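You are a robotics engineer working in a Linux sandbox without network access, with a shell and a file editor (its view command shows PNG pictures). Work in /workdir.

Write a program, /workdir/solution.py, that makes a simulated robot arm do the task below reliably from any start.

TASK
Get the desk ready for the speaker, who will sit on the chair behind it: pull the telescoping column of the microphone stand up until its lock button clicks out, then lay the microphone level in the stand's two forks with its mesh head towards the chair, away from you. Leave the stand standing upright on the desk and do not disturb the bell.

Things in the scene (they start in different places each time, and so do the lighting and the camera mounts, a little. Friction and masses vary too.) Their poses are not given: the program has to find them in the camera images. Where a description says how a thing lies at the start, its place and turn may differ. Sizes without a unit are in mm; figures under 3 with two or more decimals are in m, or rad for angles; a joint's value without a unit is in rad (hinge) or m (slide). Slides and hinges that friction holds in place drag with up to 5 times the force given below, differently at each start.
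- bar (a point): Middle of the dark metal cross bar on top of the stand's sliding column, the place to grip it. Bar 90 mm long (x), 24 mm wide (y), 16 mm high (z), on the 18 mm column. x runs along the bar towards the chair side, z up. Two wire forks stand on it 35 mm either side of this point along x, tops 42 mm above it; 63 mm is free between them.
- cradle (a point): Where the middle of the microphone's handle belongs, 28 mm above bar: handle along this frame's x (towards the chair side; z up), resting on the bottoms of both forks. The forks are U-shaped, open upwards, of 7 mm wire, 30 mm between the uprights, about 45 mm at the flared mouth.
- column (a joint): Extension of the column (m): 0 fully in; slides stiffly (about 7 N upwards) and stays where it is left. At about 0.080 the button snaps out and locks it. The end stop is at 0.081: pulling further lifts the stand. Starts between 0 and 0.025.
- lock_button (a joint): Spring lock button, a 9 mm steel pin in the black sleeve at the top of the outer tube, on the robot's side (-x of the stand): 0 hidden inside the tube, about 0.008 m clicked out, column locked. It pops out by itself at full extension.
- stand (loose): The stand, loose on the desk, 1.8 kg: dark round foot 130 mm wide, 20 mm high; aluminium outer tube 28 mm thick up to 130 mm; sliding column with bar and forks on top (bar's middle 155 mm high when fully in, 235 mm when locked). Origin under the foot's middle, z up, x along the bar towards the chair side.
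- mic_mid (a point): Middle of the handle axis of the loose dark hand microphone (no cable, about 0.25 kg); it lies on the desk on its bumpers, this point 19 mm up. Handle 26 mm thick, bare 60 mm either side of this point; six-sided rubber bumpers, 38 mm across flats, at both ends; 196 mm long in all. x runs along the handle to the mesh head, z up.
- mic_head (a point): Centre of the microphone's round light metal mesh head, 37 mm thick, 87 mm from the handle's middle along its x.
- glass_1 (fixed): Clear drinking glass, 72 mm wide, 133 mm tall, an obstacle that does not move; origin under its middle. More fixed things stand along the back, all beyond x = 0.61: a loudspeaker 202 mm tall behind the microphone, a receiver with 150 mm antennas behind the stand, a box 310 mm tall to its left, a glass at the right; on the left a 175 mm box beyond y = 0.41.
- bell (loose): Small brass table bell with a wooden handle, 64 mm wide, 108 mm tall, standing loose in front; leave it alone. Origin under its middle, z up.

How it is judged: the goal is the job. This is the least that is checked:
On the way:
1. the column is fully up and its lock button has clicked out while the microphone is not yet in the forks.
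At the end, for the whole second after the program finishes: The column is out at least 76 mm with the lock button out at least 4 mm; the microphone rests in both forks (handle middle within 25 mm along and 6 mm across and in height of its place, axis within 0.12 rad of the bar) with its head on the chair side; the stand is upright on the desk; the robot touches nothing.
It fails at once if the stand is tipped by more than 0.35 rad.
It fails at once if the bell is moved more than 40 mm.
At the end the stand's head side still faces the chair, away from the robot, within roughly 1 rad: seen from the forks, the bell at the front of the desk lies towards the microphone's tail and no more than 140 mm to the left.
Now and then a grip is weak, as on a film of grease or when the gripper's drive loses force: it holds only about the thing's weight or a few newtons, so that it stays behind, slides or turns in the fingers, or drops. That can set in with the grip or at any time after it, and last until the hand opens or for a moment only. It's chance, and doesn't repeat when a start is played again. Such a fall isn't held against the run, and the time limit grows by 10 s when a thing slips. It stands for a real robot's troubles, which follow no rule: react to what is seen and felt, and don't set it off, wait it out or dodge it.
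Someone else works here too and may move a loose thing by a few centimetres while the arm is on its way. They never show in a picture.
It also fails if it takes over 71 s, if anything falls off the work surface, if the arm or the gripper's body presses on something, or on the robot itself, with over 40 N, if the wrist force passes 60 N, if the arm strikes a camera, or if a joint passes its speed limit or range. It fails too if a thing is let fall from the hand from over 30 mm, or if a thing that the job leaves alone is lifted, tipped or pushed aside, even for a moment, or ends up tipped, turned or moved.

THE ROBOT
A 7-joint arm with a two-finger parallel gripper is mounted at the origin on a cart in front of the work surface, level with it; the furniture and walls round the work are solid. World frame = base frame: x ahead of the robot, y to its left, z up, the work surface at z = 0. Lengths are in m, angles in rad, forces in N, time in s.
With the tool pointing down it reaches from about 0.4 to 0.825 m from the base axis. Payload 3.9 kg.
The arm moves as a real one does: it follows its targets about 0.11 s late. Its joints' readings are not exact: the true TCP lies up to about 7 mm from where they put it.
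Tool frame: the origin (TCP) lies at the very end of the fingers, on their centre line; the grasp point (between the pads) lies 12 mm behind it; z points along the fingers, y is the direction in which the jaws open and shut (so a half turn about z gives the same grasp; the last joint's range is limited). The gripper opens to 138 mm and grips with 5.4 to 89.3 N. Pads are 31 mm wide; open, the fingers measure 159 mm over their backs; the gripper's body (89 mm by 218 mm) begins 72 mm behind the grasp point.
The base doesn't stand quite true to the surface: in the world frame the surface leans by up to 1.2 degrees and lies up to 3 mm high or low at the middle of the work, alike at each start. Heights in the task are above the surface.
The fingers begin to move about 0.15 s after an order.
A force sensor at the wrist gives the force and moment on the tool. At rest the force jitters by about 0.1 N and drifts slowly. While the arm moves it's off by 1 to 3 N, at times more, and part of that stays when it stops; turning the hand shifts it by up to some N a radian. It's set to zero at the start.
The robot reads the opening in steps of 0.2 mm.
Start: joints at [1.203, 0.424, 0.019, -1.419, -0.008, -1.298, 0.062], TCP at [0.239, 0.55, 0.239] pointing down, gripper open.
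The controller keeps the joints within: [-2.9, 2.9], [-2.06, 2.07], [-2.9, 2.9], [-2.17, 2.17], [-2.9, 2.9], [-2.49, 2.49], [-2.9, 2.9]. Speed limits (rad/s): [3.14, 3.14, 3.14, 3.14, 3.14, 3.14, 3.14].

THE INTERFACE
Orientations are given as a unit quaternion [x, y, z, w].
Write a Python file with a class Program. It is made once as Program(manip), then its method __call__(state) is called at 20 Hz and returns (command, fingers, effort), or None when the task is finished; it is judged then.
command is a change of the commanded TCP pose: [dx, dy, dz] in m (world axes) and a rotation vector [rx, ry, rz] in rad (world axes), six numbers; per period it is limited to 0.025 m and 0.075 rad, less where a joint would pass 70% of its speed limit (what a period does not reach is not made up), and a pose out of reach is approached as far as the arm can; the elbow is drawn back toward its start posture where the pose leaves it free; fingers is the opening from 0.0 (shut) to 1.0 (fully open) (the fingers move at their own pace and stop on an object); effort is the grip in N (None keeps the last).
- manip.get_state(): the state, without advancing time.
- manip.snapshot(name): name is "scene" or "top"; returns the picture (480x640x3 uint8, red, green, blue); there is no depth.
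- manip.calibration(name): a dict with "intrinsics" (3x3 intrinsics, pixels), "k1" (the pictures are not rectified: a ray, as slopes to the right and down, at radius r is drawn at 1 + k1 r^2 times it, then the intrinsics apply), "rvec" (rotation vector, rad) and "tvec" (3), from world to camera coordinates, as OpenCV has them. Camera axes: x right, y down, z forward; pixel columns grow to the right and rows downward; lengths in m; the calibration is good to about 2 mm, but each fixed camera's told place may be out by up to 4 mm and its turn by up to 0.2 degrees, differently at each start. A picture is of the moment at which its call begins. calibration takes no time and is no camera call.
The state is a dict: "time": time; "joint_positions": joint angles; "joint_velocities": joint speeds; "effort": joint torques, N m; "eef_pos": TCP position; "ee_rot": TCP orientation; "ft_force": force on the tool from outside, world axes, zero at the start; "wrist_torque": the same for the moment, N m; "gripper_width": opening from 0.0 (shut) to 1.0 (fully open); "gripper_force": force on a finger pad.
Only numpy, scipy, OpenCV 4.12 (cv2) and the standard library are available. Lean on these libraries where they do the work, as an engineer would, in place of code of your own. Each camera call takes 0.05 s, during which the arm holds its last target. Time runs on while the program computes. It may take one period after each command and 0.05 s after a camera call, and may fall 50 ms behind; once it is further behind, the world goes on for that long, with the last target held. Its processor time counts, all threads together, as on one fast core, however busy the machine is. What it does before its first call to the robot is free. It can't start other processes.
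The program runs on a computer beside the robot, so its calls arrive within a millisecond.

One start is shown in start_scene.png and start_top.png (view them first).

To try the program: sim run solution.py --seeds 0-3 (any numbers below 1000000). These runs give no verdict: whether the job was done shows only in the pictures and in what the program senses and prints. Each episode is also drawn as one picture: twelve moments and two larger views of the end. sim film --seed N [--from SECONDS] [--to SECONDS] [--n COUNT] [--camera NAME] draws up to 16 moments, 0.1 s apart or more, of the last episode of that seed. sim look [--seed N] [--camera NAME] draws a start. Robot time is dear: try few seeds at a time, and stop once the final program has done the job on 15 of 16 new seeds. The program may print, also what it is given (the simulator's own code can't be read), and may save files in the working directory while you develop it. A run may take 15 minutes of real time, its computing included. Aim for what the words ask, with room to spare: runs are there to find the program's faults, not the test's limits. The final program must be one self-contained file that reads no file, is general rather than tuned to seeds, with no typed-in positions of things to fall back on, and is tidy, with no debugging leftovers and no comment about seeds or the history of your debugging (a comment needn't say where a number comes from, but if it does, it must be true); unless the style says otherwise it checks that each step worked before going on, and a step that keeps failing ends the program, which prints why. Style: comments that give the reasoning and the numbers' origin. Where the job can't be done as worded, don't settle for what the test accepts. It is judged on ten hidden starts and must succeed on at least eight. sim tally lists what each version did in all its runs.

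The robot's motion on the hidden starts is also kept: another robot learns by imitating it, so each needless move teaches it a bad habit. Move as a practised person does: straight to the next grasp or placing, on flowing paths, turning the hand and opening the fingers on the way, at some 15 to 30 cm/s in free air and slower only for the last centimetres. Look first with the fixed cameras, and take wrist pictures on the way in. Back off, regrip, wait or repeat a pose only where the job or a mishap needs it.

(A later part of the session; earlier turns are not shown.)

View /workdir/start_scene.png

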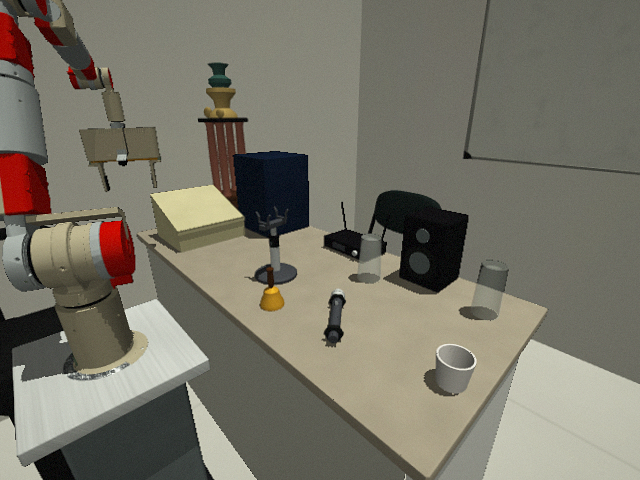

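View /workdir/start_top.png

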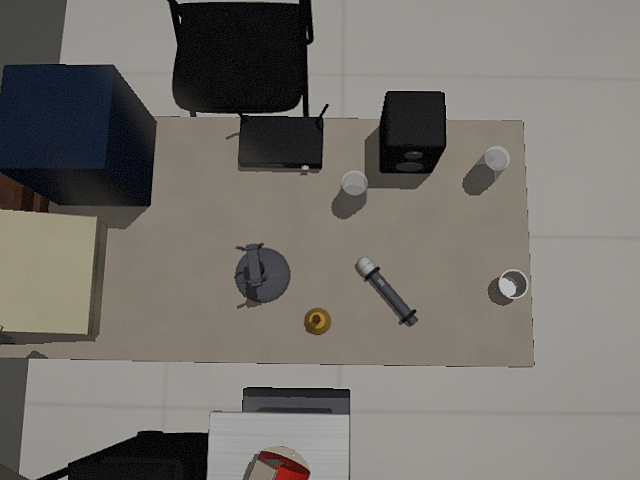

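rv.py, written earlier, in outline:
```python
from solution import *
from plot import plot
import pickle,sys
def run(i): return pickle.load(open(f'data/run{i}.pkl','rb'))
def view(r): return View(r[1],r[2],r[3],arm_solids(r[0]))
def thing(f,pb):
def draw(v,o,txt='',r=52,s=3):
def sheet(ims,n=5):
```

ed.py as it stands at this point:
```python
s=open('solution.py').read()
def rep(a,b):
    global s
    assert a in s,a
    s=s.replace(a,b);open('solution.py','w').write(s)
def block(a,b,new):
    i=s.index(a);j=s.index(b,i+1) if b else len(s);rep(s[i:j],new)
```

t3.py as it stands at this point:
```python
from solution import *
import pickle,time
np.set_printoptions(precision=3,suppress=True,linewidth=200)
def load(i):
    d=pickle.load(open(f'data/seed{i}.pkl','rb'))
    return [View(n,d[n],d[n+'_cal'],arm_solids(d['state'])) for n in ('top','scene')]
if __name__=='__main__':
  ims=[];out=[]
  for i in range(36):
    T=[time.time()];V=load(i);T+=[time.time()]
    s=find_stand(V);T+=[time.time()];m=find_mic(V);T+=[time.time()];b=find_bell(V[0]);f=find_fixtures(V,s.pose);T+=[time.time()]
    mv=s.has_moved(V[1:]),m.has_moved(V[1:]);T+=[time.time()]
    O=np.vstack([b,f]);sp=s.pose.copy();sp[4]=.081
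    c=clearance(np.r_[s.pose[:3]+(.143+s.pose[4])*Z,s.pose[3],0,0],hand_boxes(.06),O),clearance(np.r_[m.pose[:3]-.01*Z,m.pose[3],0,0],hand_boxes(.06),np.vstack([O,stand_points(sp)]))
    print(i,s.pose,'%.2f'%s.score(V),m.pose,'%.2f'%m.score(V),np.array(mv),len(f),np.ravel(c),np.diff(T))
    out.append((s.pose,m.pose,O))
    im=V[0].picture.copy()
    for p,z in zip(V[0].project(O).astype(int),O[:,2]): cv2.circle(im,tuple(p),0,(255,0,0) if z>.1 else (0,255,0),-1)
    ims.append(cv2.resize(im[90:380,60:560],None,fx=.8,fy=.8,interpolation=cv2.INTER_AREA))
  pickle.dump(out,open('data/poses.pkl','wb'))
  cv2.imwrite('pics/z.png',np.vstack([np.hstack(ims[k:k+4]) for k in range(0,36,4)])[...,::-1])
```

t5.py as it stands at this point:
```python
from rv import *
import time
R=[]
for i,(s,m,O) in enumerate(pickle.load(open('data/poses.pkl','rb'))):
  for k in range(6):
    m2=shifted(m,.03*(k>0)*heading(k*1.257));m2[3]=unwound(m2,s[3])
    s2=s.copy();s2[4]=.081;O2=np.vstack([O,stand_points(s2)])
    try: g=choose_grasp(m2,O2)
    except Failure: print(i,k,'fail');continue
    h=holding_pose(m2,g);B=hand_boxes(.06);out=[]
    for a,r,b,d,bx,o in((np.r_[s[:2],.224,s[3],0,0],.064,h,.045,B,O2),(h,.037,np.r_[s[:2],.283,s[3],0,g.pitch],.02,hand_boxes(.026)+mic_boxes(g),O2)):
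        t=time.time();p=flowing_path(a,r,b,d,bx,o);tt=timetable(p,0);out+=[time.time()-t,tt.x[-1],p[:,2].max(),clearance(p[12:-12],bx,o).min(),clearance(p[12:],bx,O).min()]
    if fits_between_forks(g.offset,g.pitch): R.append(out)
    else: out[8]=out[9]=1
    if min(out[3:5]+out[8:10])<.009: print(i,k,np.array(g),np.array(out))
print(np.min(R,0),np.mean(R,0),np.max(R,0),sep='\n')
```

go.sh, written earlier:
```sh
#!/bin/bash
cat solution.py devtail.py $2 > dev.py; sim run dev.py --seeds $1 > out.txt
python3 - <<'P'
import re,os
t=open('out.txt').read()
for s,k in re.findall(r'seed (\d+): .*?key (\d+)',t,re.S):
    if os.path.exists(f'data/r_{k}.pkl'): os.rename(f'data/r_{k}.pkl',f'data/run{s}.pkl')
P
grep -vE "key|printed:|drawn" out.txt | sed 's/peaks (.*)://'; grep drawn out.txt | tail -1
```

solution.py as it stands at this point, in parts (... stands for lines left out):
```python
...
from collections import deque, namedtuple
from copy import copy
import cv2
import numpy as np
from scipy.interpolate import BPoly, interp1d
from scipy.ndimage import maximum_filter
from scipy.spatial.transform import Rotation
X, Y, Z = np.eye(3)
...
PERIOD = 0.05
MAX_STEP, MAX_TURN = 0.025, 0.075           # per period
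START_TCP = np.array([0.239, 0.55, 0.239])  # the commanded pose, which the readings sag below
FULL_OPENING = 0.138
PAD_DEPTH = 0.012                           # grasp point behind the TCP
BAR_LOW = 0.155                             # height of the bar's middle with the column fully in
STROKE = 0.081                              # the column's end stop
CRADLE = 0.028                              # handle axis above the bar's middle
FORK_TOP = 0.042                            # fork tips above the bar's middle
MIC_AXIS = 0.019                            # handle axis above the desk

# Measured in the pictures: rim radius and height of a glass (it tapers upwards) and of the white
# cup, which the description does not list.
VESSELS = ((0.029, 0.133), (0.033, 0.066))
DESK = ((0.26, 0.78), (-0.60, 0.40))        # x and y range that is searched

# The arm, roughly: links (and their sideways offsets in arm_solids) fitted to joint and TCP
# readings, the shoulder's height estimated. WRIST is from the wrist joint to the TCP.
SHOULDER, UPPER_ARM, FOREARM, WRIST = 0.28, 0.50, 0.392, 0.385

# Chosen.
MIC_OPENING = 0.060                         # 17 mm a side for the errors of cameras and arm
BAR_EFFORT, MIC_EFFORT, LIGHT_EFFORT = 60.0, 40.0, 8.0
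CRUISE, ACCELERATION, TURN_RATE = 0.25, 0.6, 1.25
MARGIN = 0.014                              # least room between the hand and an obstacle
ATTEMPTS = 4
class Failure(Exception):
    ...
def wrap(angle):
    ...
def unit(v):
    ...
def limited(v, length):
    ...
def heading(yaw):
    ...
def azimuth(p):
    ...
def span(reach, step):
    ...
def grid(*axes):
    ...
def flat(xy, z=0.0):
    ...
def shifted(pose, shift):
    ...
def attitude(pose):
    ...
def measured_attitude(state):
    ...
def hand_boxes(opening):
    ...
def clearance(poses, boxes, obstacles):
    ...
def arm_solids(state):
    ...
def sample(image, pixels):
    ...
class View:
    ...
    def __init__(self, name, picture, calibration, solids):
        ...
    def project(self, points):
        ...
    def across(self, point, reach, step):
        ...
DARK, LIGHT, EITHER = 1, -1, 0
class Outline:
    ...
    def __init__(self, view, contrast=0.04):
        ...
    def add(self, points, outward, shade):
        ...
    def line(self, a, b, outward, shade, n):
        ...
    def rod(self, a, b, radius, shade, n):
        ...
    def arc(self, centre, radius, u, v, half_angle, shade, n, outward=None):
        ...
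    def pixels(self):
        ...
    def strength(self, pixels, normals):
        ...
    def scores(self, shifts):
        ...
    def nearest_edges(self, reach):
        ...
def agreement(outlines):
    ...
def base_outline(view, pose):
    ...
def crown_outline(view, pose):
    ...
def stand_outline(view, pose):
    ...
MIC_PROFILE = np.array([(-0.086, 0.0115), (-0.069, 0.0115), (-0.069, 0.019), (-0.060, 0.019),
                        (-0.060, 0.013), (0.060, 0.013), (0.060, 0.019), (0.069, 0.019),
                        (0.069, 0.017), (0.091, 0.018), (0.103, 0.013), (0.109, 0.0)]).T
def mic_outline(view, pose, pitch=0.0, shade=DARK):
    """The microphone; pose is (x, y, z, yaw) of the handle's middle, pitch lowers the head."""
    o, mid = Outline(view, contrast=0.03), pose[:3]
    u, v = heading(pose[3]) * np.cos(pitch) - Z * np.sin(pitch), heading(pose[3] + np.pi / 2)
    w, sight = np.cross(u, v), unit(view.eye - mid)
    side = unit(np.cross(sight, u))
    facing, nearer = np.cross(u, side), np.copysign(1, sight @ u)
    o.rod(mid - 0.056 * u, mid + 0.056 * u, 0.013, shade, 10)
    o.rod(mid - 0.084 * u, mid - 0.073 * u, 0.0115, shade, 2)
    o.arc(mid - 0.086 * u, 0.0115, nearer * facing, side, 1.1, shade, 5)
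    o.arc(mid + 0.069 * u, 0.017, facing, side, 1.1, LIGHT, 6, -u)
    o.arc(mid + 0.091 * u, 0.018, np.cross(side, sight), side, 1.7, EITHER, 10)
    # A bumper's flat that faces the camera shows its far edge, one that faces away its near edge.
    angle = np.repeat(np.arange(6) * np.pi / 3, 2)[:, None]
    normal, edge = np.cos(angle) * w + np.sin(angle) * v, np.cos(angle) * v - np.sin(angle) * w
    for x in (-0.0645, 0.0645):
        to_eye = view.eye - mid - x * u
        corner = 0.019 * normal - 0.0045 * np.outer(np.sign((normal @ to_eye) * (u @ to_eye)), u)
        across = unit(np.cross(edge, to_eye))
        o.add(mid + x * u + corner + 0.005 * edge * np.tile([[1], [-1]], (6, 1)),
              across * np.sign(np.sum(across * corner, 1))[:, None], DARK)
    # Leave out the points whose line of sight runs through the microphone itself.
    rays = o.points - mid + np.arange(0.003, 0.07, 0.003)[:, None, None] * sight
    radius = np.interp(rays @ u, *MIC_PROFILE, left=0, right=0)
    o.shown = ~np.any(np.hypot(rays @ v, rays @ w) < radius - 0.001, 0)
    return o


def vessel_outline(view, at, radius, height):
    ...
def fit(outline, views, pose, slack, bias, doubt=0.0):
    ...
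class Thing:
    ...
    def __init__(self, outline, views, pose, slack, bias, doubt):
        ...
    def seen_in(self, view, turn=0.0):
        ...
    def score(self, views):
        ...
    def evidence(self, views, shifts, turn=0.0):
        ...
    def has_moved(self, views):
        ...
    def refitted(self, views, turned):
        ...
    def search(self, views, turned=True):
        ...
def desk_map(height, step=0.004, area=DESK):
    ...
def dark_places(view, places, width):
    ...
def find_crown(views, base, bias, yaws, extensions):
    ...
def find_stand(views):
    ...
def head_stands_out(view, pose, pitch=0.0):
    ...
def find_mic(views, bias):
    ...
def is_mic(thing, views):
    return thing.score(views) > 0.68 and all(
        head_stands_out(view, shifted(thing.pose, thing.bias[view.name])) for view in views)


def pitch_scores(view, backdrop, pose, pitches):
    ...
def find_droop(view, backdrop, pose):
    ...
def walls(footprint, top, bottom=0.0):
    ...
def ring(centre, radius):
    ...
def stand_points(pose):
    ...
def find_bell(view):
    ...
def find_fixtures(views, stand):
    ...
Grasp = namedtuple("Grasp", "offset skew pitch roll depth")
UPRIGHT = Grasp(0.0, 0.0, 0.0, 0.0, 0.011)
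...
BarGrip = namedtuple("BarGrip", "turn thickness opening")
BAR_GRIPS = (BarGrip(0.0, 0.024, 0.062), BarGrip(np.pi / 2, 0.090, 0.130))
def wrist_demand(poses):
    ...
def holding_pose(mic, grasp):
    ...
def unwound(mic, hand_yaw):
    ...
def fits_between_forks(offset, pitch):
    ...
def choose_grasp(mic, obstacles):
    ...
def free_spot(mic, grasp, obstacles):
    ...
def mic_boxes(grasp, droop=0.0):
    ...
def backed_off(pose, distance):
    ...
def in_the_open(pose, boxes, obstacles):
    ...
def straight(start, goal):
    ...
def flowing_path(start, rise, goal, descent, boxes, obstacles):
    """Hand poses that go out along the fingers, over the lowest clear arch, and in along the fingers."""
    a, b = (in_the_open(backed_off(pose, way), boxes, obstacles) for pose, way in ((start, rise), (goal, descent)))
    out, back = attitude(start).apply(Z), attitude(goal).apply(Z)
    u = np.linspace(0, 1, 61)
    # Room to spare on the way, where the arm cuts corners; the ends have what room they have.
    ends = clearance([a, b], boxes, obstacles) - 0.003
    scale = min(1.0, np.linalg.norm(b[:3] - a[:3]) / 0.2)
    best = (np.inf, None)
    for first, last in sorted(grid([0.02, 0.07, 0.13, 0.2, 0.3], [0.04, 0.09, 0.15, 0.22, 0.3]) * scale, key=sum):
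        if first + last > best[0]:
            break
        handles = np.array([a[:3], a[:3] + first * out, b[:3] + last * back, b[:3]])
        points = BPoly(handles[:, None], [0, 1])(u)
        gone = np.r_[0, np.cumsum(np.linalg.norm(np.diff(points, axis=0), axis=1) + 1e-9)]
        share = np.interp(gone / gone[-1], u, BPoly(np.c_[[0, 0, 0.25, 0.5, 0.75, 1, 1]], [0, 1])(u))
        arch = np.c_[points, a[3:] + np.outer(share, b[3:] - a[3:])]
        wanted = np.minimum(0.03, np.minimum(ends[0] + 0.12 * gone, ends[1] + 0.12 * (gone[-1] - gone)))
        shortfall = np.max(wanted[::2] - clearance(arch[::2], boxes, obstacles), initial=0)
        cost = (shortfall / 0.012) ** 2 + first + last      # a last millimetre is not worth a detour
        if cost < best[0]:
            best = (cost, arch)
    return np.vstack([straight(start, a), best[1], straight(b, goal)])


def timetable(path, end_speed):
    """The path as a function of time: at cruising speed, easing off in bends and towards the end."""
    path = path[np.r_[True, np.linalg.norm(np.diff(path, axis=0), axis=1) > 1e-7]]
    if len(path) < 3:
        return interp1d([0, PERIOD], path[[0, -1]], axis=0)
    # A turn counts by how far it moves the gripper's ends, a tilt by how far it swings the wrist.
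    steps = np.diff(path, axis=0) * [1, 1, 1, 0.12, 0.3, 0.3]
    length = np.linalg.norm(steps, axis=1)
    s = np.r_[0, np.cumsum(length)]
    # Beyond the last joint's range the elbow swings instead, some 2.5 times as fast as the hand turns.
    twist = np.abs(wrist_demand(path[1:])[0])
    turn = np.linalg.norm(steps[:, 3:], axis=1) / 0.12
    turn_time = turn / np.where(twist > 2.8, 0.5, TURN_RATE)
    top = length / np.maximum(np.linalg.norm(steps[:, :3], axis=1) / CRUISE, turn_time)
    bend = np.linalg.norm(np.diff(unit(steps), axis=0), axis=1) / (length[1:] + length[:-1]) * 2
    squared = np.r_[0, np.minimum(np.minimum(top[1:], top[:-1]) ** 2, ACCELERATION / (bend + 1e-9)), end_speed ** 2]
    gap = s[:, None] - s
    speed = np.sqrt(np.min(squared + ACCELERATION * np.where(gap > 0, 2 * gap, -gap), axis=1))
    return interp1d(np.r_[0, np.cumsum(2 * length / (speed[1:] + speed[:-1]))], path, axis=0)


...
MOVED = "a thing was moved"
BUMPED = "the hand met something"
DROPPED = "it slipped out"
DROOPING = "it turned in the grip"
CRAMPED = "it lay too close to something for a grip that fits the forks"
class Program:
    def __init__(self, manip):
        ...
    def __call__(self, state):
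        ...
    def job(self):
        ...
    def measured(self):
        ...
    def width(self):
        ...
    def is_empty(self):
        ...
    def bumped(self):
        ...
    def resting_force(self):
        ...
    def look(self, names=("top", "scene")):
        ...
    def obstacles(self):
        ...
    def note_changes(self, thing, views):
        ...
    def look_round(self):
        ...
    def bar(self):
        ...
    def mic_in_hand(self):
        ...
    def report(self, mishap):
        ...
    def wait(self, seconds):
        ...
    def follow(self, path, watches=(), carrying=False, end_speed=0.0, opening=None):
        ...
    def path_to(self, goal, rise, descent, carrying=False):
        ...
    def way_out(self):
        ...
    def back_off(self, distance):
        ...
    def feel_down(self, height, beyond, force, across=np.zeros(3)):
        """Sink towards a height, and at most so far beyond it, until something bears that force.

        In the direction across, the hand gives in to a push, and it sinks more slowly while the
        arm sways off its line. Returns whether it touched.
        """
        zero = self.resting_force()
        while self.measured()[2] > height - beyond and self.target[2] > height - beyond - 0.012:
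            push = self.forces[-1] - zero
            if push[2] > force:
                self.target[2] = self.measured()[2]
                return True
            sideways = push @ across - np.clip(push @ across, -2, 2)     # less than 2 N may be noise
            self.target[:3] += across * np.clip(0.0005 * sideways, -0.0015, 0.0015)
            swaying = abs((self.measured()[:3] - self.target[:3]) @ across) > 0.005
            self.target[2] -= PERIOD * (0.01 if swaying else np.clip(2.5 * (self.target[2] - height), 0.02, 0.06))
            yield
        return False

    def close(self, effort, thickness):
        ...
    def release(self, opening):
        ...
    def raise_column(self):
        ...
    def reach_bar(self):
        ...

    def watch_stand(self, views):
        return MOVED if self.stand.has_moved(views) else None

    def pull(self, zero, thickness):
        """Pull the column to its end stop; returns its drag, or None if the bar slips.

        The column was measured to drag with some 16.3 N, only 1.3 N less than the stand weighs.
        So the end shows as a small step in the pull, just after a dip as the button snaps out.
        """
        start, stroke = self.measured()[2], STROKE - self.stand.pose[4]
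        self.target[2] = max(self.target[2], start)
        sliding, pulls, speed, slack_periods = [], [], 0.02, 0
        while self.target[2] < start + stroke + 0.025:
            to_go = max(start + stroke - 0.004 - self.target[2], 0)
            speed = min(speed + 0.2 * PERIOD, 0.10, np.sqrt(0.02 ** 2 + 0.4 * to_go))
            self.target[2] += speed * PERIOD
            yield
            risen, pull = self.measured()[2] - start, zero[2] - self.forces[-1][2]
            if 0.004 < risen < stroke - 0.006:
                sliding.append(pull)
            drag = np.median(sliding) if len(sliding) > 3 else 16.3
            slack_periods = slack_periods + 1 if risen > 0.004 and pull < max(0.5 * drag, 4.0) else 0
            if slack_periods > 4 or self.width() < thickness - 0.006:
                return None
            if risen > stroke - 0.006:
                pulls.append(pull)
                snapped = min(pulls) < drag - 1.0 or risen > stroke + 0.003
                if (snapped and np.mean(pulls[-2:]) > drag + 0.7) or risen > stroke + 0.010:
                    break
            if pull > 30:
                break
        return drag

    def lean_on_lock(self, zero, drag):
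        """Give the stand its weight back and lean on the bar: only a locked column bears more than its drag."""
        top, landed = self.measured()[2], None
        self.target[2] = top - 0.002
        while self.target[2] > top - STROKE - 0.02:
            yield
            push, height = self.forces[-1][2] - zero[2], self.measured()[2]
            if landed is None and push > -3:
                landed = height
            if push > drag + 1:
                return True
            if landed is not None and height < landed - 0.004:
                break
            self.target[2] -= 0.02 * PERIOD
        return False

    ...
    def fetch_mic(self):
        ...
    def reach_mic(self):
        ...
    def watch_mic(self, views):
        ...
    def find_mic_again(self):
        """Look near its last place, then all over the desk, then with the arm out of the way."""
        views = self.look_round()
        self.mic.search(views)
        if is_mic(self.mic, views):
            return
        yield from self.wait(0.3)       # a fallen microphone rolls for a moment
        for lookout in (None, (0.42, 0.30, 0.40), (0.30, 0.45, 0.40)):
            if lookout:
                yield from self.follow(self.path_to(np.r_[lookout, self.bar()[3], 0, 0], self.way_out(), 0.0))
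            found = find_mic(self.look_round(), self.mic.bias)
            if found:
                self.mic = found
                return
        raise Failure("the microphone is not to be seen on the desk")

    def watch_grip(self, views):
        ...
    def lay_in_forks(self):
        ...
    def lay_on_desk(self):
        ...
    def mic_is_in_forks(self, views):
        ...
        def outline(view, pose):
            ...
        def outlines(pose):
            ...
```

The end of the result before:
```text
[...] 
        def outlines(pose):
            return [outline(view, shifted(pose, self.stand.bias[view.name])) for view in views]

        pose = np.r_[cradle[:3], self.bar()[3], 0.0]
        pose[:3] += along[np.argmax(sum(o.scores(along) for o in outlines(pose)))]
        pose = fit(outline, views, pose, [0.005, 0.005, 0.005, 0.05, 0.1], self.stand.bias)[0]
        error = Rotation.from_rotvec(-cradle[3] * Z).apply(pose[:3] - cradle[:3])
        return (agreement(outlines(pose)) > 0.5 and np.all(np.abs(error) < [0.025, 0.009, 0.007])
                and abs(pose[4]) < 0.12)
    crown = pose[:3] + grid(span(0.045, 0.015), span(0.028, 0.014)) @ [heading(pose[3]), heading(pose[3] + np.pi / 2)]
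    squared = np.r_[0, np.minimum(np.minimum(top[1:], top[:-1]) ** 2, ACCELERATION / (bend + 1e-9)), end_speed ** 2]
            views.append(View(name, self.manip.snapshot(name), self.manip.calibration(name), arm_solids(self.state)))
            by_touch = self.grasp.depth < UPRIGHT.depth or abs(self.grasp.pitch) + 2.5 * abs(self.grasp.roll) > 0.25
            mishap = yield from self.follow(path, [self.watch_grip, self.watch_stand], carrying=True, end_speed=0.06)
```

```bash
cd /workdir; export OMP_NUM_THREADS=1; python3 - <<'E'
from rv import *
for i in [0,1,2,3,6,13,19,27]+list(range(100,108)):
    L=run(i)[0];L=L[L[:,0]<9.6];k=L[:,12].argmax();j=k
    while L[j-1,12]>-3.5:j-=1
    print('%.1f'%((L[j,9]-L[k,9])*1e3),end=' ')
from ed import *
rep("o, mid = Outline(view, contrast=0.03), pose[:3]","""# From the side its shadow on the desk is nearly as wide as it is, but has weaker edges.
    o, mid = Outline(view, contrast=0.06 if view.name == "scene" and shade == DARK else 0.03), pose[:3]""")
rep("thing.score(views) > 0.68","thing.score(views) > 0.65")
rep("""        The column was measured to drag with some 16.3 N, only 1.3 N less than the stand weighs.
        So the end shows as a small step in the pull, just after a dip as the button snaps out.""","""        The drag is often only 1.3 N less than the stand's weight. So the end shows as a small step
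        in the pull, just after a dip as the button snaps out.""")
rep("else 16.3","else USUAL_DRAG")
rep("# The arm, roughly","USUAL_DRAG = 16.3                           # N; the column's drag as the wrist sensor mostly reads it\n\n# The arm, roughly")
rep("""            if push > drag + 1:
                return True
            if landed is not None and height < landed - 0.004:""","""            if push > drag + 1:
                return top - landed < 0.018     # a longer way down: the stand came up, not its column
            if landed is not None and height < landed - 0.005:""")
rep("""        share = np.interp(""","""        # The hand turns evenly along the arch, with a soft start and end.
        share = np.interp(""")
rep("""    gap = s[:, None] - s
""","""    # The fastest speed from which every limit can be kept, braking half as hard as it speeds up.
    gap = s[:, None] - s
""")
rep("""        for lookout in (None,""","""        # The lookouts are high up on the left, where the arm hides least from the top camera.
        for lookout in (None,""")
E
python3 t3.py | wc -l; ./go.sh 200-207
```

```text
3.5 3.4 3.6 3.4 3.5 3.4 3.7 3.7 3.6 3.9 3.6 3.6 3.7 3.3 3.6 3.8 0
seed 200: ran (19.12 s, 0.72 s of it while the program computed)
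   {'wrist_N': 14.08, 'joint_speed': 0.32}
      5.8 pull ext0 19.3 end 82.3 drag 8.4; lock True lifted 3.6
      10.8 at mic [ 0.5293 -0.3791  0.0205 -3.0055] [0.    0.    0.    0.    0.011] felt [ 0.0016  0.0071 -0.     -0.0001]
      16.5 feel True dz -6.9 xy [0.1 0.3] give [-0.  -0.1]
      in forks True ag 0.85 [-10.7   3.4  -3.5] yaw -0.035 pitch -0.006
    The column is locked and the microphone lies in the forks.
seed 201: ran (17.35 s, 0.75 s of it while the program computed)
   {'wrist_N': 18.77, 'joint_speed': 0.16}
      5.5 pull ext0 24.1 end 82.9 drag 15.6; lock True lifted 4.5
      10.0 at mic [ 0.4742 -0.2362  0.0194 -1.2171] [0.    0.    0.    0.    0.011] felt [-0.0009  0.0033 -0.      0.0016]
      14.8 feel True dz -3.8 xy [ 0.4 -1.4] give [-0.   0.1]
      in forks True ag 0.75 [ 3.1  1.  -3.2] yaw -0.006 pitch -0.010
    The column is locked and the microphone lies in the forks.
seed 202: ran (17.48 s, 0.73 s of it while the program computed)
   {'wrist_N': 18.96, 'joint_speed': 0.34}
      5.8 pull ext0 7.3 end 82.1 drag 16.0; lock True lifted 4.5
      10.2 at mic [ 0.4136 -0.2595  0.0188 -1.9658] [0.    0.    0.    0.    0.011] felt [-0.0013  0.0024 -0.      0.0028]
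      15.0 feel True dz -2.7 xy [0.2 0. ] give [0. 0.]
      in forks True ag 0.72 [-2.1  0.  -1.9] yaw 0.002 pitch -0.005
    The column is locked and the microphone lies in the forks.
seed 203: ran (18.4 s, 1.0 s of it while the program computed)
   {'wrist_N': 18.77, 'joint_speed': 0.53}; upsets: ['mic was moved 23 mm at 9.3 s']
      6.0 pull ext0 6.9 end 83.0 drag 15.9; lock True lifted 5.0
    9.9 s: on the way to the microphone a thing was moved
      11.3 at mic [ 0.3793 -0.18    0.0187  1.1183] [0.    0.    0.    0.    0.011] felt [-0.0007  0.0009 -0.      0.0003]
      15.9 feel True dz -1.8 xy [ 0.4 -0. ] give [-0.1 -0.3]
      in forks True ag 0.75 [-0.1  0.1 -1.7] yaw -0.043 pitch -0.007
    The column is locked and the microphone lies in the forks.
seed 204: ran (18.68 s, 0.68 s of it while the program computed)
   {'wrist_N': 19.13, 'joint_speed': 0.25}
      5.3 pull ext0 11.5 end 82.4 drag 14.8; lock True lifted 4.5
      10.4 at mic [ 0.4059 -0.3907  0.0182 -0.8862] [0.    0.    0.    0.    0.011] felt [ 0.0002  0.0048 -0.      0.0023]
      16.1 feel True dz -6.3 xy [ 1.5 -2. ] give [0. 0.]
      in forks True ag 0.77 [ 6.1  3.3 -2.9] yaw -0.040 pitch -0.012
    The column is locked and the microphone lies in the forks.
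seed 205: ran (19.61 s, 1.01 s of it while the program computed)
   {'wrist_N': 20.43, 'joint_speed': 0.38}; upsets: ['mic was moved 21 mm at 9.2 s']
      5.7 pull ext0 13.0 end 83.1 drag 16.1; lock True lifted 4.9
    9.9 s: on the way to the microphone a thing was moved
      11.4 at mic [ 0.4184 -0.3786  0.0189 -1.1878] [0.    0.    0.    0.    0.011] felt [-0.0003  0.0026 -0.     -0.004 ]
      17.1 feel True dz -5.6 xy [ 0.3 -1.3] give [0. 0.]
      in forks True ag 0.79 [ 1.7  1.1 -0.8] yaw -0.029 pitch -0.002
    The column is locked and the microphone lies in the forks.
seed 206: ran (18.49 s, 0.84 s of it while the program computed)
   {'wrist_N': 15.95, 'joint_speed': 0.22}; upsets: ['mic was moved 22 mm at 9.2 s']
      5.9 pull ext0 22.5 end 81.2 drag 9.8; lock True lifted 3.6
    9.8 s: on the way to the microphone a thing was moved
      11.1 at mic [ 0.4083 -0.3577  0.0191  0.0196] [0.    0.    0.    0.    0.011] felt [ 0.0009  0.0062 -0.      0.0021]
      16.0 feel True dz -3.8 xy [0.1 0.2] give [0. 0.]
      in forks True ag 0.71 [ 2.7  0.9 -3.1] yaw -0.030 pitch -0.001
    The column is locked and the microphone lies in the forks.
seed 207: ran (19.57 s, 1.02 s of it while the program computed)
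   {'wrist_N': 18.48, 'joint_speed': 0.5}; upsets: ['mic was moved 16 mm at 9.3 s']
      5.8 pull ext0 24.6 end 83.7 drag 16.1; lock True lifted 5.3
    9.8 s: on the way to the microphone a thing was moved
      11.7 at mic [ 0.4941 -0.3653  0.0204  1.961 ] [0.    0.    0.    0.    0.011] felt [-0.0009  0.0082 -0.      0.0008]
      17.0 feel True dz -4.4 xy [0.5 0.3] give [0. 0.]
      in forks True ag 0.69 [ 0.5  2.7 -2.8] yaw 0.007 pitch -0.010
    The column is locked and the microphone lies in the forks.
8 run
seed 207 drawn, picture: /workdir/pics/film_81_207.png
Traceback (most recent call last):
  File "/workdir/t3.py", line 11, in <module>
    s=find_stand(V);T+=[time.time()];m=find_mic(V);T+=[time.time()];b=find_bell(V[0]);f=find_fixtures(V,s.pose);T+=[time.time()]
                                       ~~~~~~~~^^^
TypeError: find_mic() missing 1 required positional argument: 'bias'
```

```bash
cd /workdir; export OMP_NUM_THREADS=1; sed -i 's/find_mic(V)/find_mic(V,s.bias)/' t3.py; python3 t3.py | grep -c "False False"; cat > ends.py <<'E'
from rv import *
ims=[]
for i in map(int,sys.argv[1:]):
    L,V=run(i);lo=L[(L[:,9]<.025)];k=np.argmax(L[:,9]<.025)
    print(i,'dFz near desk open %.1f any %.1f'%(lo[lo[:,13]>40,12].max()-np.median(L[k-6:k,12]),lo[:,12].max()-np.median(L[k-6:k,12])),'zmin %.1f'%(lo[:,9].min()*1e3),'q',np.abs(L[:,15:22]).max(0).round(2))
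    v=view(V[-1]);c=v.project(V[-1][4][0][:3]+.15*Z)
    im=cv2.resize(cv2.getRectSubPix(v.picture,(80,120),tuple(map(float,c))),None,fx=4,fy=4,interpolation=cv2.INTER_CUBIC)
    im=(255*(im/255.)**.65).astype(np.uint8)[...,::-1].copy();cv2.putText(im,str(i),(3,16),0,.6,(0,255,0));ims.append(im)
sheet(ims,4 if len(ims)<9 else 6)
E
python3 ends.py $(seq 200 207); python3 -c "
from rv import *
plots([200,204,205,207])"
```

View /workdir/pics/z.png

View /workdir/pics/p.png

```text
36
200 dFz near desk open 0.2 any 4.7 zmin 5.7 q [1.2  0.79 0.41 1.5  0.28 1.52 2.35]
201 dFz near desk open -0.1 any 5.6 zmin 6.7 q [1.2  0.6  0.32 1.84 0.2  1.44 0.69]
202 dFz near desk open 0.5 any 6.3 zmin 6.5 q [1.2  0.58 0.44 1.92 0.29 1.43 1.29]
203 dFz near desk open -0.4 any 3.3 zmin 7.4 q [1.2  0.54 0.3  2.14 0.14 1.51 1.57]
204 dFz near desk open 0.3 any 5.2 zmin 5.7 q [1.2  0.64 0.34 1.81 0.18 1.41 0.82]
205 dFz near desk open 0.3 any 4.1 zmin 6.6 q [1.2  0.64 0.35 1.77 0.18 1.41 0.75]
206 dFz near desk open 0.0 any 0.9 zmin 7.5 q [1.2  0.59 0.32 1.83 0.13 1.46 0.75]
207 dFz near desk open -0.2 any 0.6 zmin 9.0 q [1.2  0.67 0.23 1.65 0.11 1.52 2.51]
```

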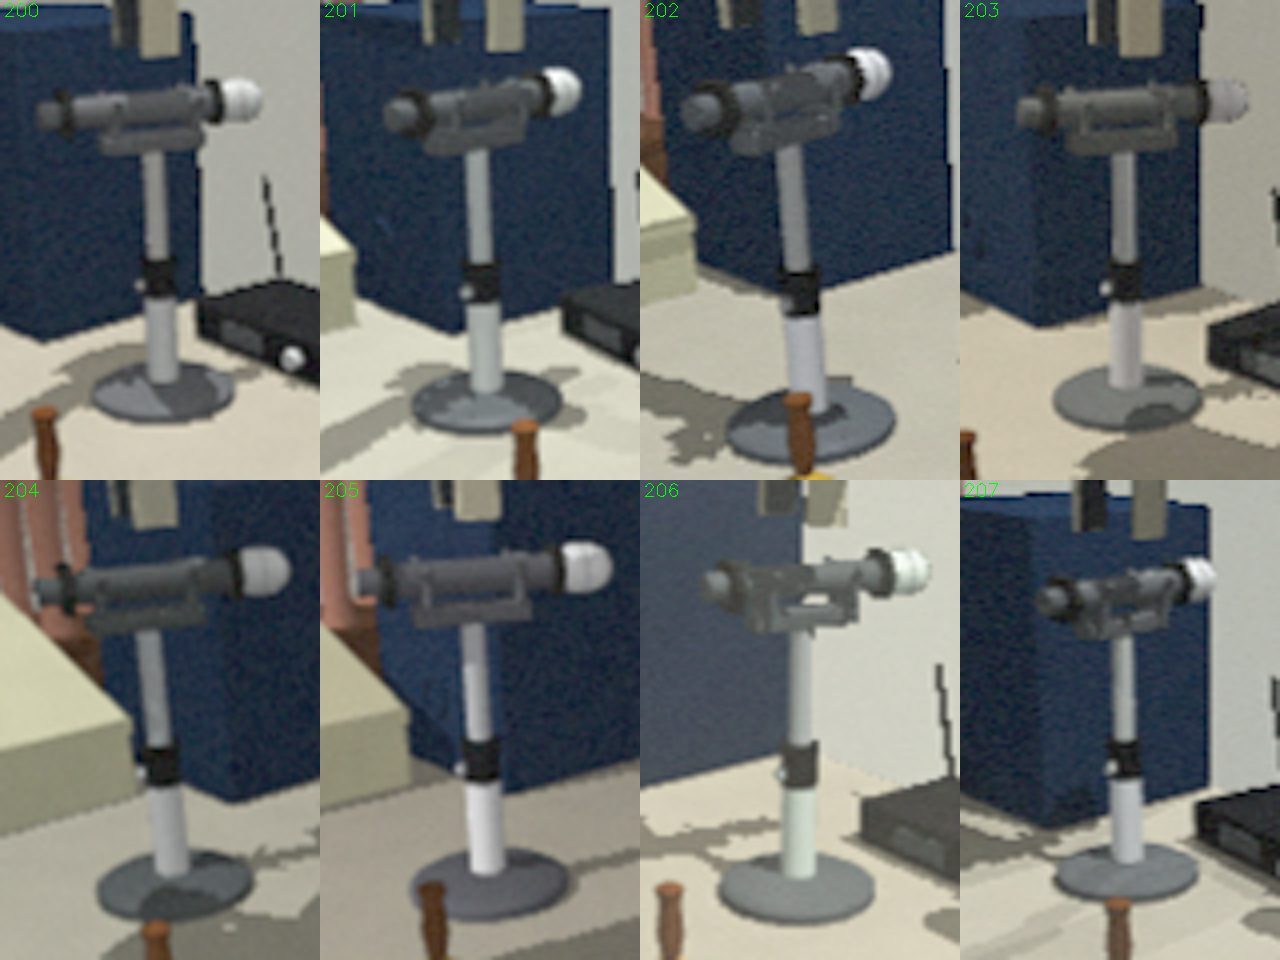

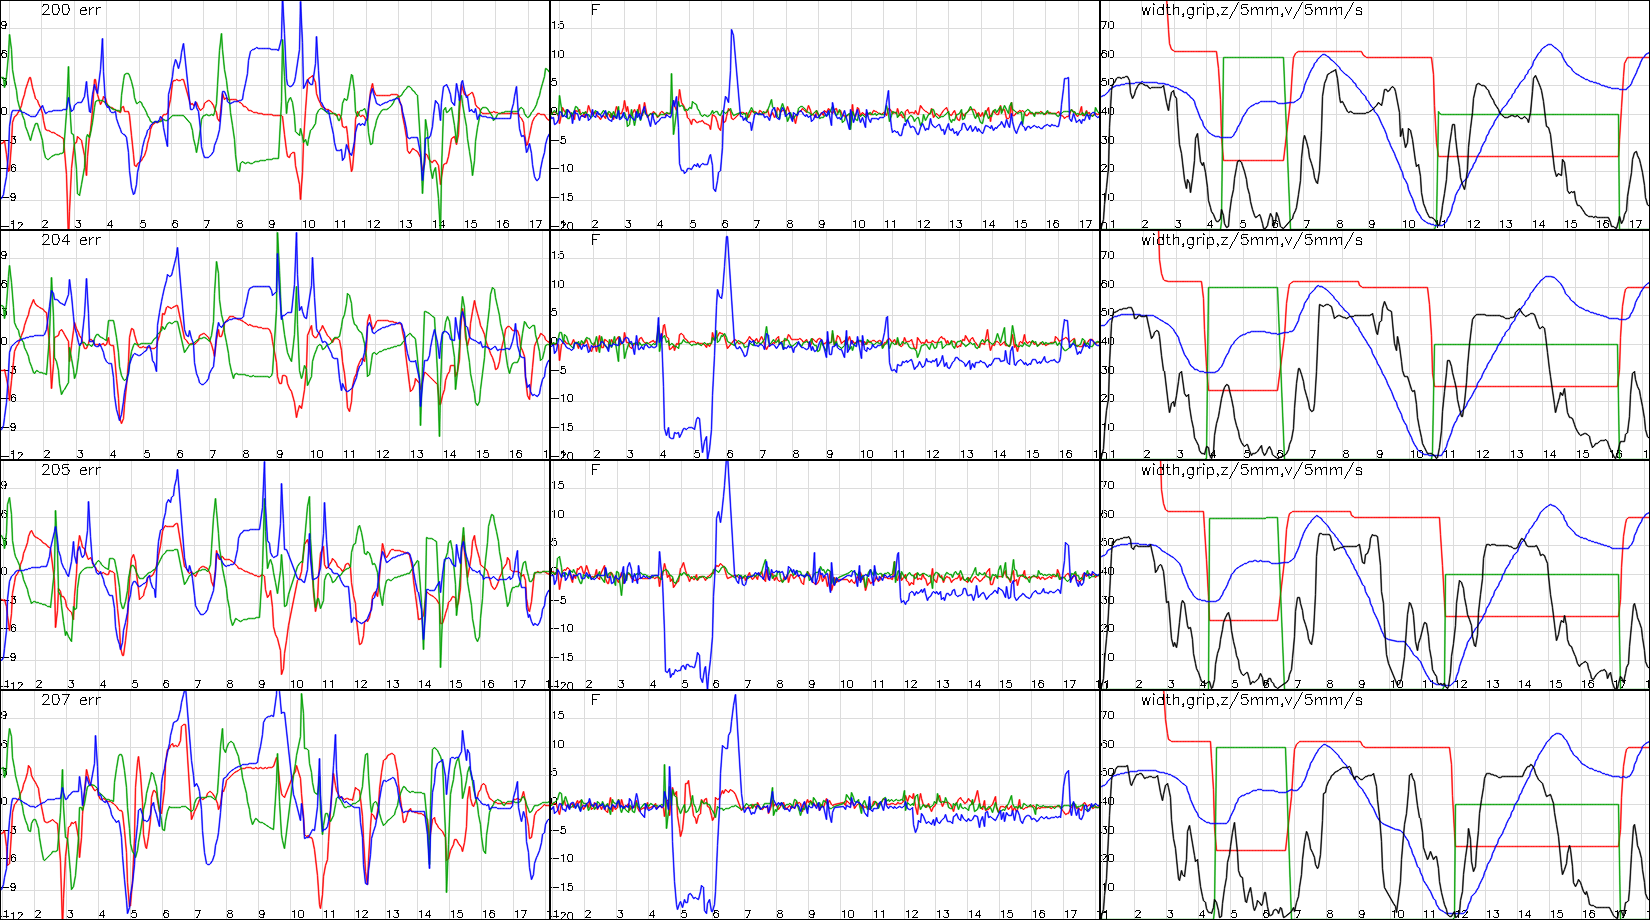

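```bash
cd /workdir; export OMP_NUM_THREADS=1; python3 - <<'E'
from ed import *
rep("grid([0.02, 0.07, 0.13, 0.2, 0.3], [0.04, 0.09, 0.15, 0.22, 0.3])","grid(*[(0.08, 0.12, 0.17, 0.23, 0.3)] * 2)")
rep("""height < landed - 0.005:
""","""height < landed - 0.007:     # it reads 3.5 mm lower even when locked
""")
rep("np.clip(2.5 * (self.target[2] - height), 0.02, 0.06))","speed)")
rep("""            swaying =""","""            speed = np.clip(0.02 + 2.5 * (self.target[2] - height), 0.02, 0.06)
            swaying =""")
E
python3 t5.py | tail -3; sim run solution.py --seeds 300-307 | grep -v "printed:"| sed 's/peaks (.*)://'
```

```text
[0.002 2.859 0.304 0.01  0.006 0.002 2.603 0.318 0.004 0.004]
[0.004 3.677 0.311 0.01  0.051 0.008 3.414 0.327 0.014 0.045]
[0.017 5.621 0.369 0.01  0.112 0.065 5.077 0.437 0.014 0.089]
seed 300: ran (18.75 s, 0.9 s of it while the program computed)
   {'wrist_N': 19.47, 'joint_speed': 0.42}; upsets: ['mic was moved 15 mm at 8.9 s']
    9.7 s: on the way to the microphone a thing was moved
    The column is locked and the microphone lies in the forks.
seed 301: ran (18.03 s, 1.08 s of it while the program computed)
   {'wrist_N': 16.4, 'joint_speed': 0.32}; upsets: ['mic was moved 23 mm at 8.9 s']
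    9.7 s: on the way to the microphone a thing was moved
    The column is locked and the microphone lies in the forks.
seed 302: ran (18.01 s, 0.96 s of it while the program computed)
   {'wrist_N': 17.78, 'joint_speed': 0.43}; upsets: ['mic was moved 35 mm at 8.7 s']
    9.1 s: on the way to the microphone a thing was moved
    The column is locked and the microphone lies in the forks.
seed 303: ran (17.12 s, 0.78 s of it while the program computed)
   {'wrist_N': 20.01, 'joint_speed': 0.55}
    The column is locked and the microphone lies in the forks.
seed 304: ran (16.74 s, 0.64 s of it while the program computed)
   {'wrist_N': 19.03, 'joint_speed': 0.23}
    The column is locked and the microphone lies in the forks.
seed 305: ran (19.59 s, 0.84 s of it while the program computed)
   {'wrist_N': 22.0, 'joint_speed': 0.35}; upsets: ['mic was moved 32 mm at 9.1 s']
    9.9 s: on the way to the microphone a thing was moved
    The column is locked and the microphone lies in the forks.
seed 306: ran (18.08 s, 0.88 s of it while the program computed)
   {'wrist_N': 19.46, 'joint_speed': 0.55}; upsets: ['mic was moved 31 mm at 8.5 s']
    8.9 s: on the way to the microphone a thing was moved
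    The column is locked and the microphone lies in the forks.
seed 307: ran (19.88 s, 0.73 s of it while the program computed)
   {'wrist_N': 17.12, 'joint_speed': 0.38}
    The column is locked and the microphone lies in the forks.
seed 300 drawn, picture: /workdir/pics/film_89_300.png
seed 301 drawn, picture: /workdir/pics/film_89_301.png
seed 302 drawn, picture: /workdir/pics/film_89_302.png
seed 303 drawn, picture: /workdir/pics/film_89_303.png
seed 304 drawn, picture: /workdir/pics/film_89_304.png
seed 305 drawn, picture: /workdir/pics/film_89_305.png
seed 306 drawn, picture: /workdir/pics/film_89_306.png
seed 307 drawn, picture: /workdir/pics/film_89_307.png
8 run
```

```bash
cd /workdir; sim run solution.py --seeds 308-315 | grep -vE "printed:|drawn"| sed 's/peaks (.*)://'; sim tally | tail -3; python3 - <<'E'
import cv2,glob,numpy as np
ims=[]
for i in range(300,316):
    im=cv2.imread(glob.glob(f'pics/film_*_{i}.png')[0])[800:1010,760:990]
    im=(255*(cv2.resize(im,None,fx=1.8,fy=1.8,interpolation=cv2.INTER_CUBIC)/255.)**.7).astype(np.uint8);cv2.putText(im,str(i),(3,16),0,.6,(0,255,0));ims.append(im)
cv2.imwrite('pics/z.png',np.vstack([np.hstack(ims[k:k+4]) for k in range(0,16,4)]))
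E
```

View /workdir/pics/z.png

```bash
cd /workdir; sed -n 1,150p solution.py; grep -niE "seed|open\(|pickle|debug" solution.py; python3 - <<'E'
import ast,re
s=open('solution.py').read()
for n in ast.walk(ast.parse(s)):
    nm=getattr(n,'name',None) or (n.id if isinstance(n,ast.Name) else None)
    if nm and len(re.findall(r'\b%s\b'%nm,s))==1: print('once',nm)
E
```

```text
seed 308: ran (18.79 s, 0.99 s of it while the program computed)
   {'wrist_N': 17.25, 'joint_speed': 0.54}; upsets: ['mic was moved 21 mm at 9.0 s']
    9.4 s: on the way to the microphone a thing was moved
    The column is locked and the microphone lies in the forks.
seed 309: ran (17.24 s, 0.69 s of it while the program computed)
   {'wrist_N': 18.92, 'joint_speed': 0.49}
    The column is locked and the microphone lies in the forks.
seed 310: ran (17.91 s, 0.86 s of it while the program computed)
   {'wrist_N': 18.21, 'joint_speed': 0.27}
    The column is locked and the microphone lies in the forks.
seed 311: ran (17.68 s, 0.73 s of it while the program computed)
   {'wrist_N': 18.35, 'joint_speed': 0.49}
    The column is locked and the microphone lies in the forks.
seed 312: ran (19.59 s, 0.89 s of it while the program computed)
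   {'wrist_N': 21.43, 'joint_speed': 0.4}; upsets: ['mic was moved 31 mm at 9.6 s']
    10.4 s: on the way to the microphone a thing was moved
    The column is locked and the microphone lies in the forks.
seed 313: ran (17.68 s, 0.93 s of it while the program computed)
   {'wrist_N': 19.05, 'joint_speed': 0.39}; upsets: ['mic was moved 16 mm at 8.6 s']
    9.0 s: on the way to the microphone a thing was moved
    The column is locked and the microphone lies in the forks.
seed 314: ran (20.06 s, 1.01 s of it while the program computed)
   {'wrist_N': 17.97, 'joint_speed': 0.51}; upsets: ['mic was moved 18 mm at 8.9 s']
    9.7 s: on the way to the microphone a thing was moved
    12.2 s: picking the microphone up again: it slipped out
    The column is locked and the microphone lies in the forks.
seed 315: ran (18.67 s, 0.72 s of it while the program computed)
   {'wrist_N': 17.47, 'joint_speed': 0.34}
    The column is locked and the microphone lies in the forks.
8 run
version 14, dev.py: 1 runs, on seeds 102; peak wrist force 26 N, highest fall 0 mm, largest shift of a thing to be left alone 0 mm
version 15, dev.py: 8 runs, on seeds 200-207; peak wrist force 20 N, highest fall 0 mm, largest shift of a thing to be left alone 0 mm
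version 16, solution.py as it stands: 16 runs, on seeds 300-315; peak wrist force 22 N, highest fall 0 mm, largest shift of a thing to be left alone 0 mm
```

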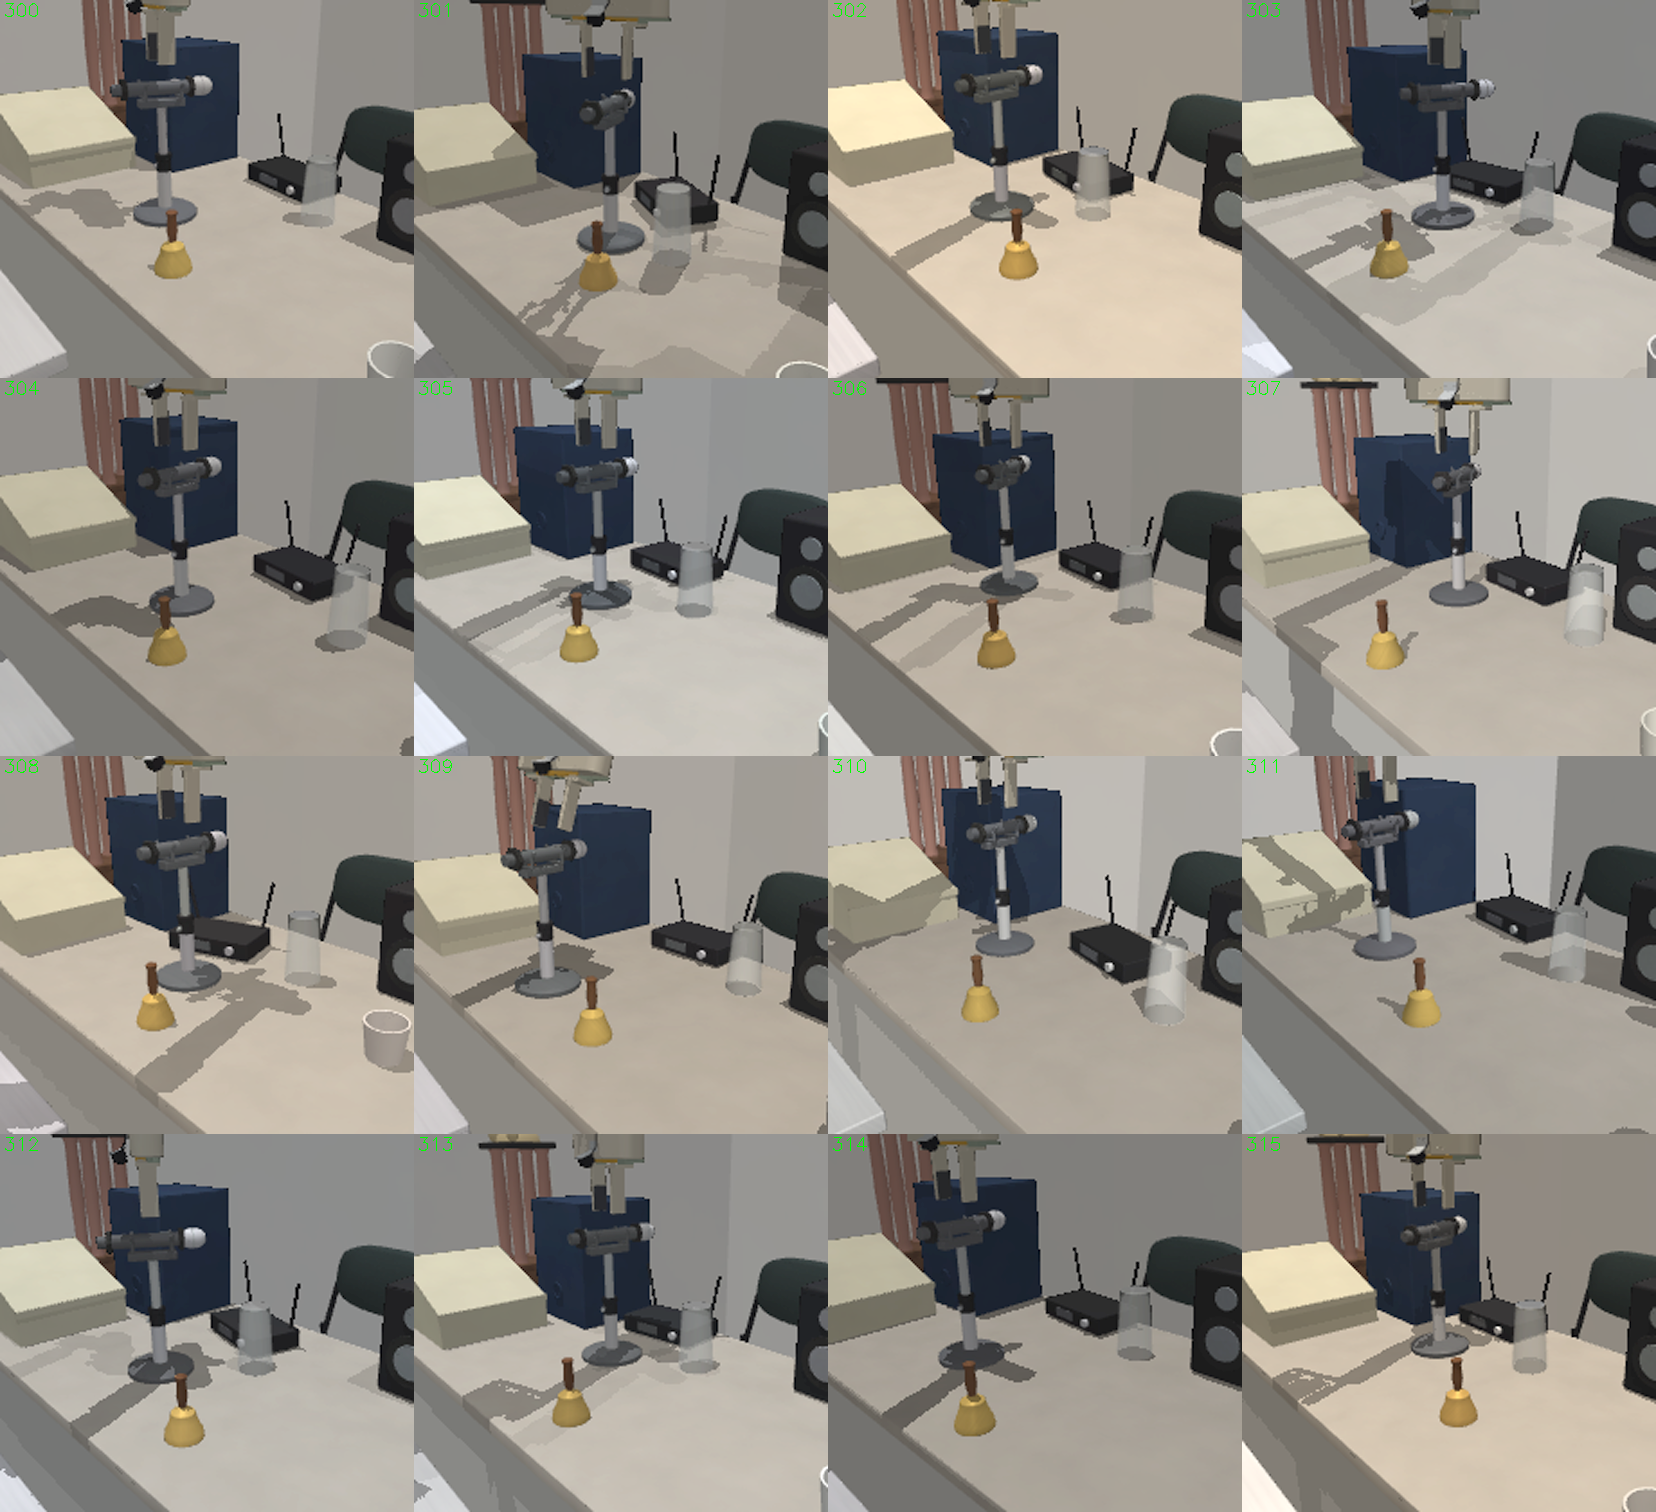

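```text
"""Raise the microphone stand's column until it locks, then lay the microphone in its forks.

Things are found by fitting their outlines to the edges in both fixed cameras. The job itself is a
generator (Program.job) that yields once per control period. Lengths in m, angles in rad.
"""
from collections import deque, namedtuple
from copy import copy

import cv2
import numpy as np
from scipy.interpolate import BPoly, interp1d
from scipy.ndimage import maximum_filter
from scipy.spatial.transform import Rotation

X, Y, Z = np.eye(3)

# From the task description.
PERIOD = 0.05
MAX_STEP, MAX_TURN = 0.025, 0.075           # per period
START_TCP = np.array([0.239, 0.55, 0.239])  # the commanded pose, which the readings sag below
FULL_OPENING = 0.138
PAD_DEPTH = 0.012                           # grasp point behind the TCP
BAR_LOW = 0.155                             # height of the bar's middle with the column fully in
STROKE = 0.081                              # the column's end stop
CRADLE = 0.028                              # handle axis above the bar's middle
FORK_TOP = 0.042                            # fork tips above the bar's middle
MIC_AXIS = 0.019                            # handle axis above the desk

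# Measured in the pictures: rim radius and height of a glass (it tapers upwards) and of the white
# cup, which the description does not list.
VESSELS = ((0.029, 0.133), (0.033, 0.066))
DESK = ((0.26, 0.78), (-0.60, 0.40))        # x and y range that is searched

USUAL_DRAG = 16.3                           # N; the column's drag as the wrist sensor mostly reads it

# The arm, roughly: links (and their sideways offsets in arm_solids) fitted to joint and TCP
# readings, the shoulder's height estimated. WRIST is from the wrist joint to the TCP.
SHOULDER, UPPER_ARM, FOREARM, WRIST = 0.28, 0.50, 0.392, 0.385

# Chosen.
MIC_OPENING = 0.060                         # 17 mm a side for the errors of cameras and arm
BAR_EFFORT, MIC_EFFORT, LIGHT_EFFORT = 60.0, 40.0, 8.0
CRUISE, ACCELERATION, TURN_RATE = 0.25, 0.6, 1.25
MARGIN = 0.014                              # least room between the hand and an obstacle
ATTEMPTS = 4


class Failure(Exception):
    """A step that cannot be completed; the text says why."""


def wrap(angle):
    return (angle + np.pi) % (2 * np.pi) - np.pi


def unit(v):
    return v / np.maximum(np.linalg.norm(v, axis=-1, keepdims=True), 1e-9)


def limited(v, length):
    return v * min(1.0, length / max(np.linalg.norm(v), 1e-9))


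def heading(yaw):
    return np.array([np.cos(yaw), np.sin(yaw), 0.0])


def azimuth(p):
    return np.arctan2(p[..., 1], p[..., 0])


def span(reach, step):
    return np.arange(-round(reach / step), round(reach / step) + 1) * step


def grid(*axes):
    return np.stack(np.meshgrid(*axes, indexing="ij"), -1).reshape(-1, len(axes))


def flat(xy, z=0.0):
    """Points of the desk plane, raised to height z."""
    xy = np.asarray(xy)[..., :2]
    return np.concatenate([xy, np.full(xy.shape[:-1] + (1,), z)], -1)


def shifted(pose, shift):
    return np.concatenate([pose[:3] + shift, pose[3:]])


# ---------------------------------------------------------------------------------------------
# The hand's shape. A hand pose is (x, y, z, yaw, roll, pitch); with all angles zero it points
# down with its jaws across x. Boxes are (low corner, high corner) about the TCP, z up the hand.

def attitude(pose):
    return Rotation.from_euler("ZXY", pose[..., 3:6])


def measured_attitude(state):
    return Rotation.from_quat(state["ee_rot"]) * Rotation.from_rotvec(np.pi * X)


def hand_boxes(opening):
    return [((-0.016, -opening / 2 - 0.011, 0.0), (0.016, opening / 2 + 0.011, 0.084)),  # fingers
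            ((-0.045, -0.109, 0.084), (0.045, 0.109, 0.215)),    # body
            ((-0.085, -0.025, 0.075), (0.0, 0.025, 0.215)),      # bracket, seen in the pictures
            ((-0.040, -0.040, 0.215), (0.040, 0.040, WRIST))]    # wrist, likewise


def clearance(poses, boxes, obstacles):
    """Least distance from the boxes to the obstacle points, for each hand pose."""
    poses = np.atleast_2d(poses)
    near = np.all((obstacles > poses[:, :3].min(0) - [0.25, 0.25, 0.06])
                  & (obstacles < poses[:, :3].max(0) + [0.25, 0.25, 0.4]), 1)
    local = ((obstacles[near] - poses[:, None, :3]) @ attitude(poses).as_matrix()).astype(np.float32)
    least = np.ones(len(poses))
    for low, high in boxes:
        squared = sum((local[..., k] - local[..., k].clip(low[k], high[k])) ** 2 for k in range(3))
        least = np.minimum(least, squared.min(1, initial=1.0))
    return np.sqrt(least)


def arm_solids(state):
    """Corner points of convex solids that cover the hand and the arm, to mask them in pictures."""
    hand = measured_attitude(state)
    gap = state["gripper_width"] * FULL_OPENING / 2
    fingers = [((-0.020, side * (gap - 0.003), -0.003), (0.020, side * (gap + 0.014), 0.084)) for side in (-1, 1)]
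    boxes = fingers + hand_boxes(0.0)[1:]
    solids = [state["eef_pos"] + hand.apply(grid(*zip(*box))) for box in boxes]
    q = state["joint_positions"]
    shoulder = Rotation.from_rotvec(q[0] * Z).apply([0, 0.067, SHOULDER])
    upper_arm = Rotation.from_euler("ZYZ", q[:3])
    root, elbow = shoulder + upper_arm.apply([[0, -0.1, 0], [0.015, -0.1, UPPER_ARM]])
    wrist = state["eef_pos"] + hand.apply(WRIST * Z)
    ball = 0.062 * unit(grid(*[(-1, 0, 1)] * 3))
    return solids + [np.vstack([elbow + ball, end + ball]) for end in (root, wrist)]


# ---------------------------------------------------------------------------------------------
# Seeing

def sample(image, pixels):
    """Bilinear image values at an (n, m, 2) array of pixel positions."""
    return cv2.remap(image, pixels.astype(np.float32), None, cv2.INTER_LINEAR)


class View:
    """One picture with its camera model, its edges and the part of it that the arm hides."""

    def __init__(self, name, picture, calibration, solids):
        self.name, self.picture = name, picture
698:def in_the_open(pose, boxes, obstacles):
711:    a, b = (in_the_open(backed_off(pose, way), boxes, obstacles) for pose, way in ((start, rise), (goal, descent)))
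once numpy
once Exception
once __call__
once bool
once slice
once StopIteration
once next
```

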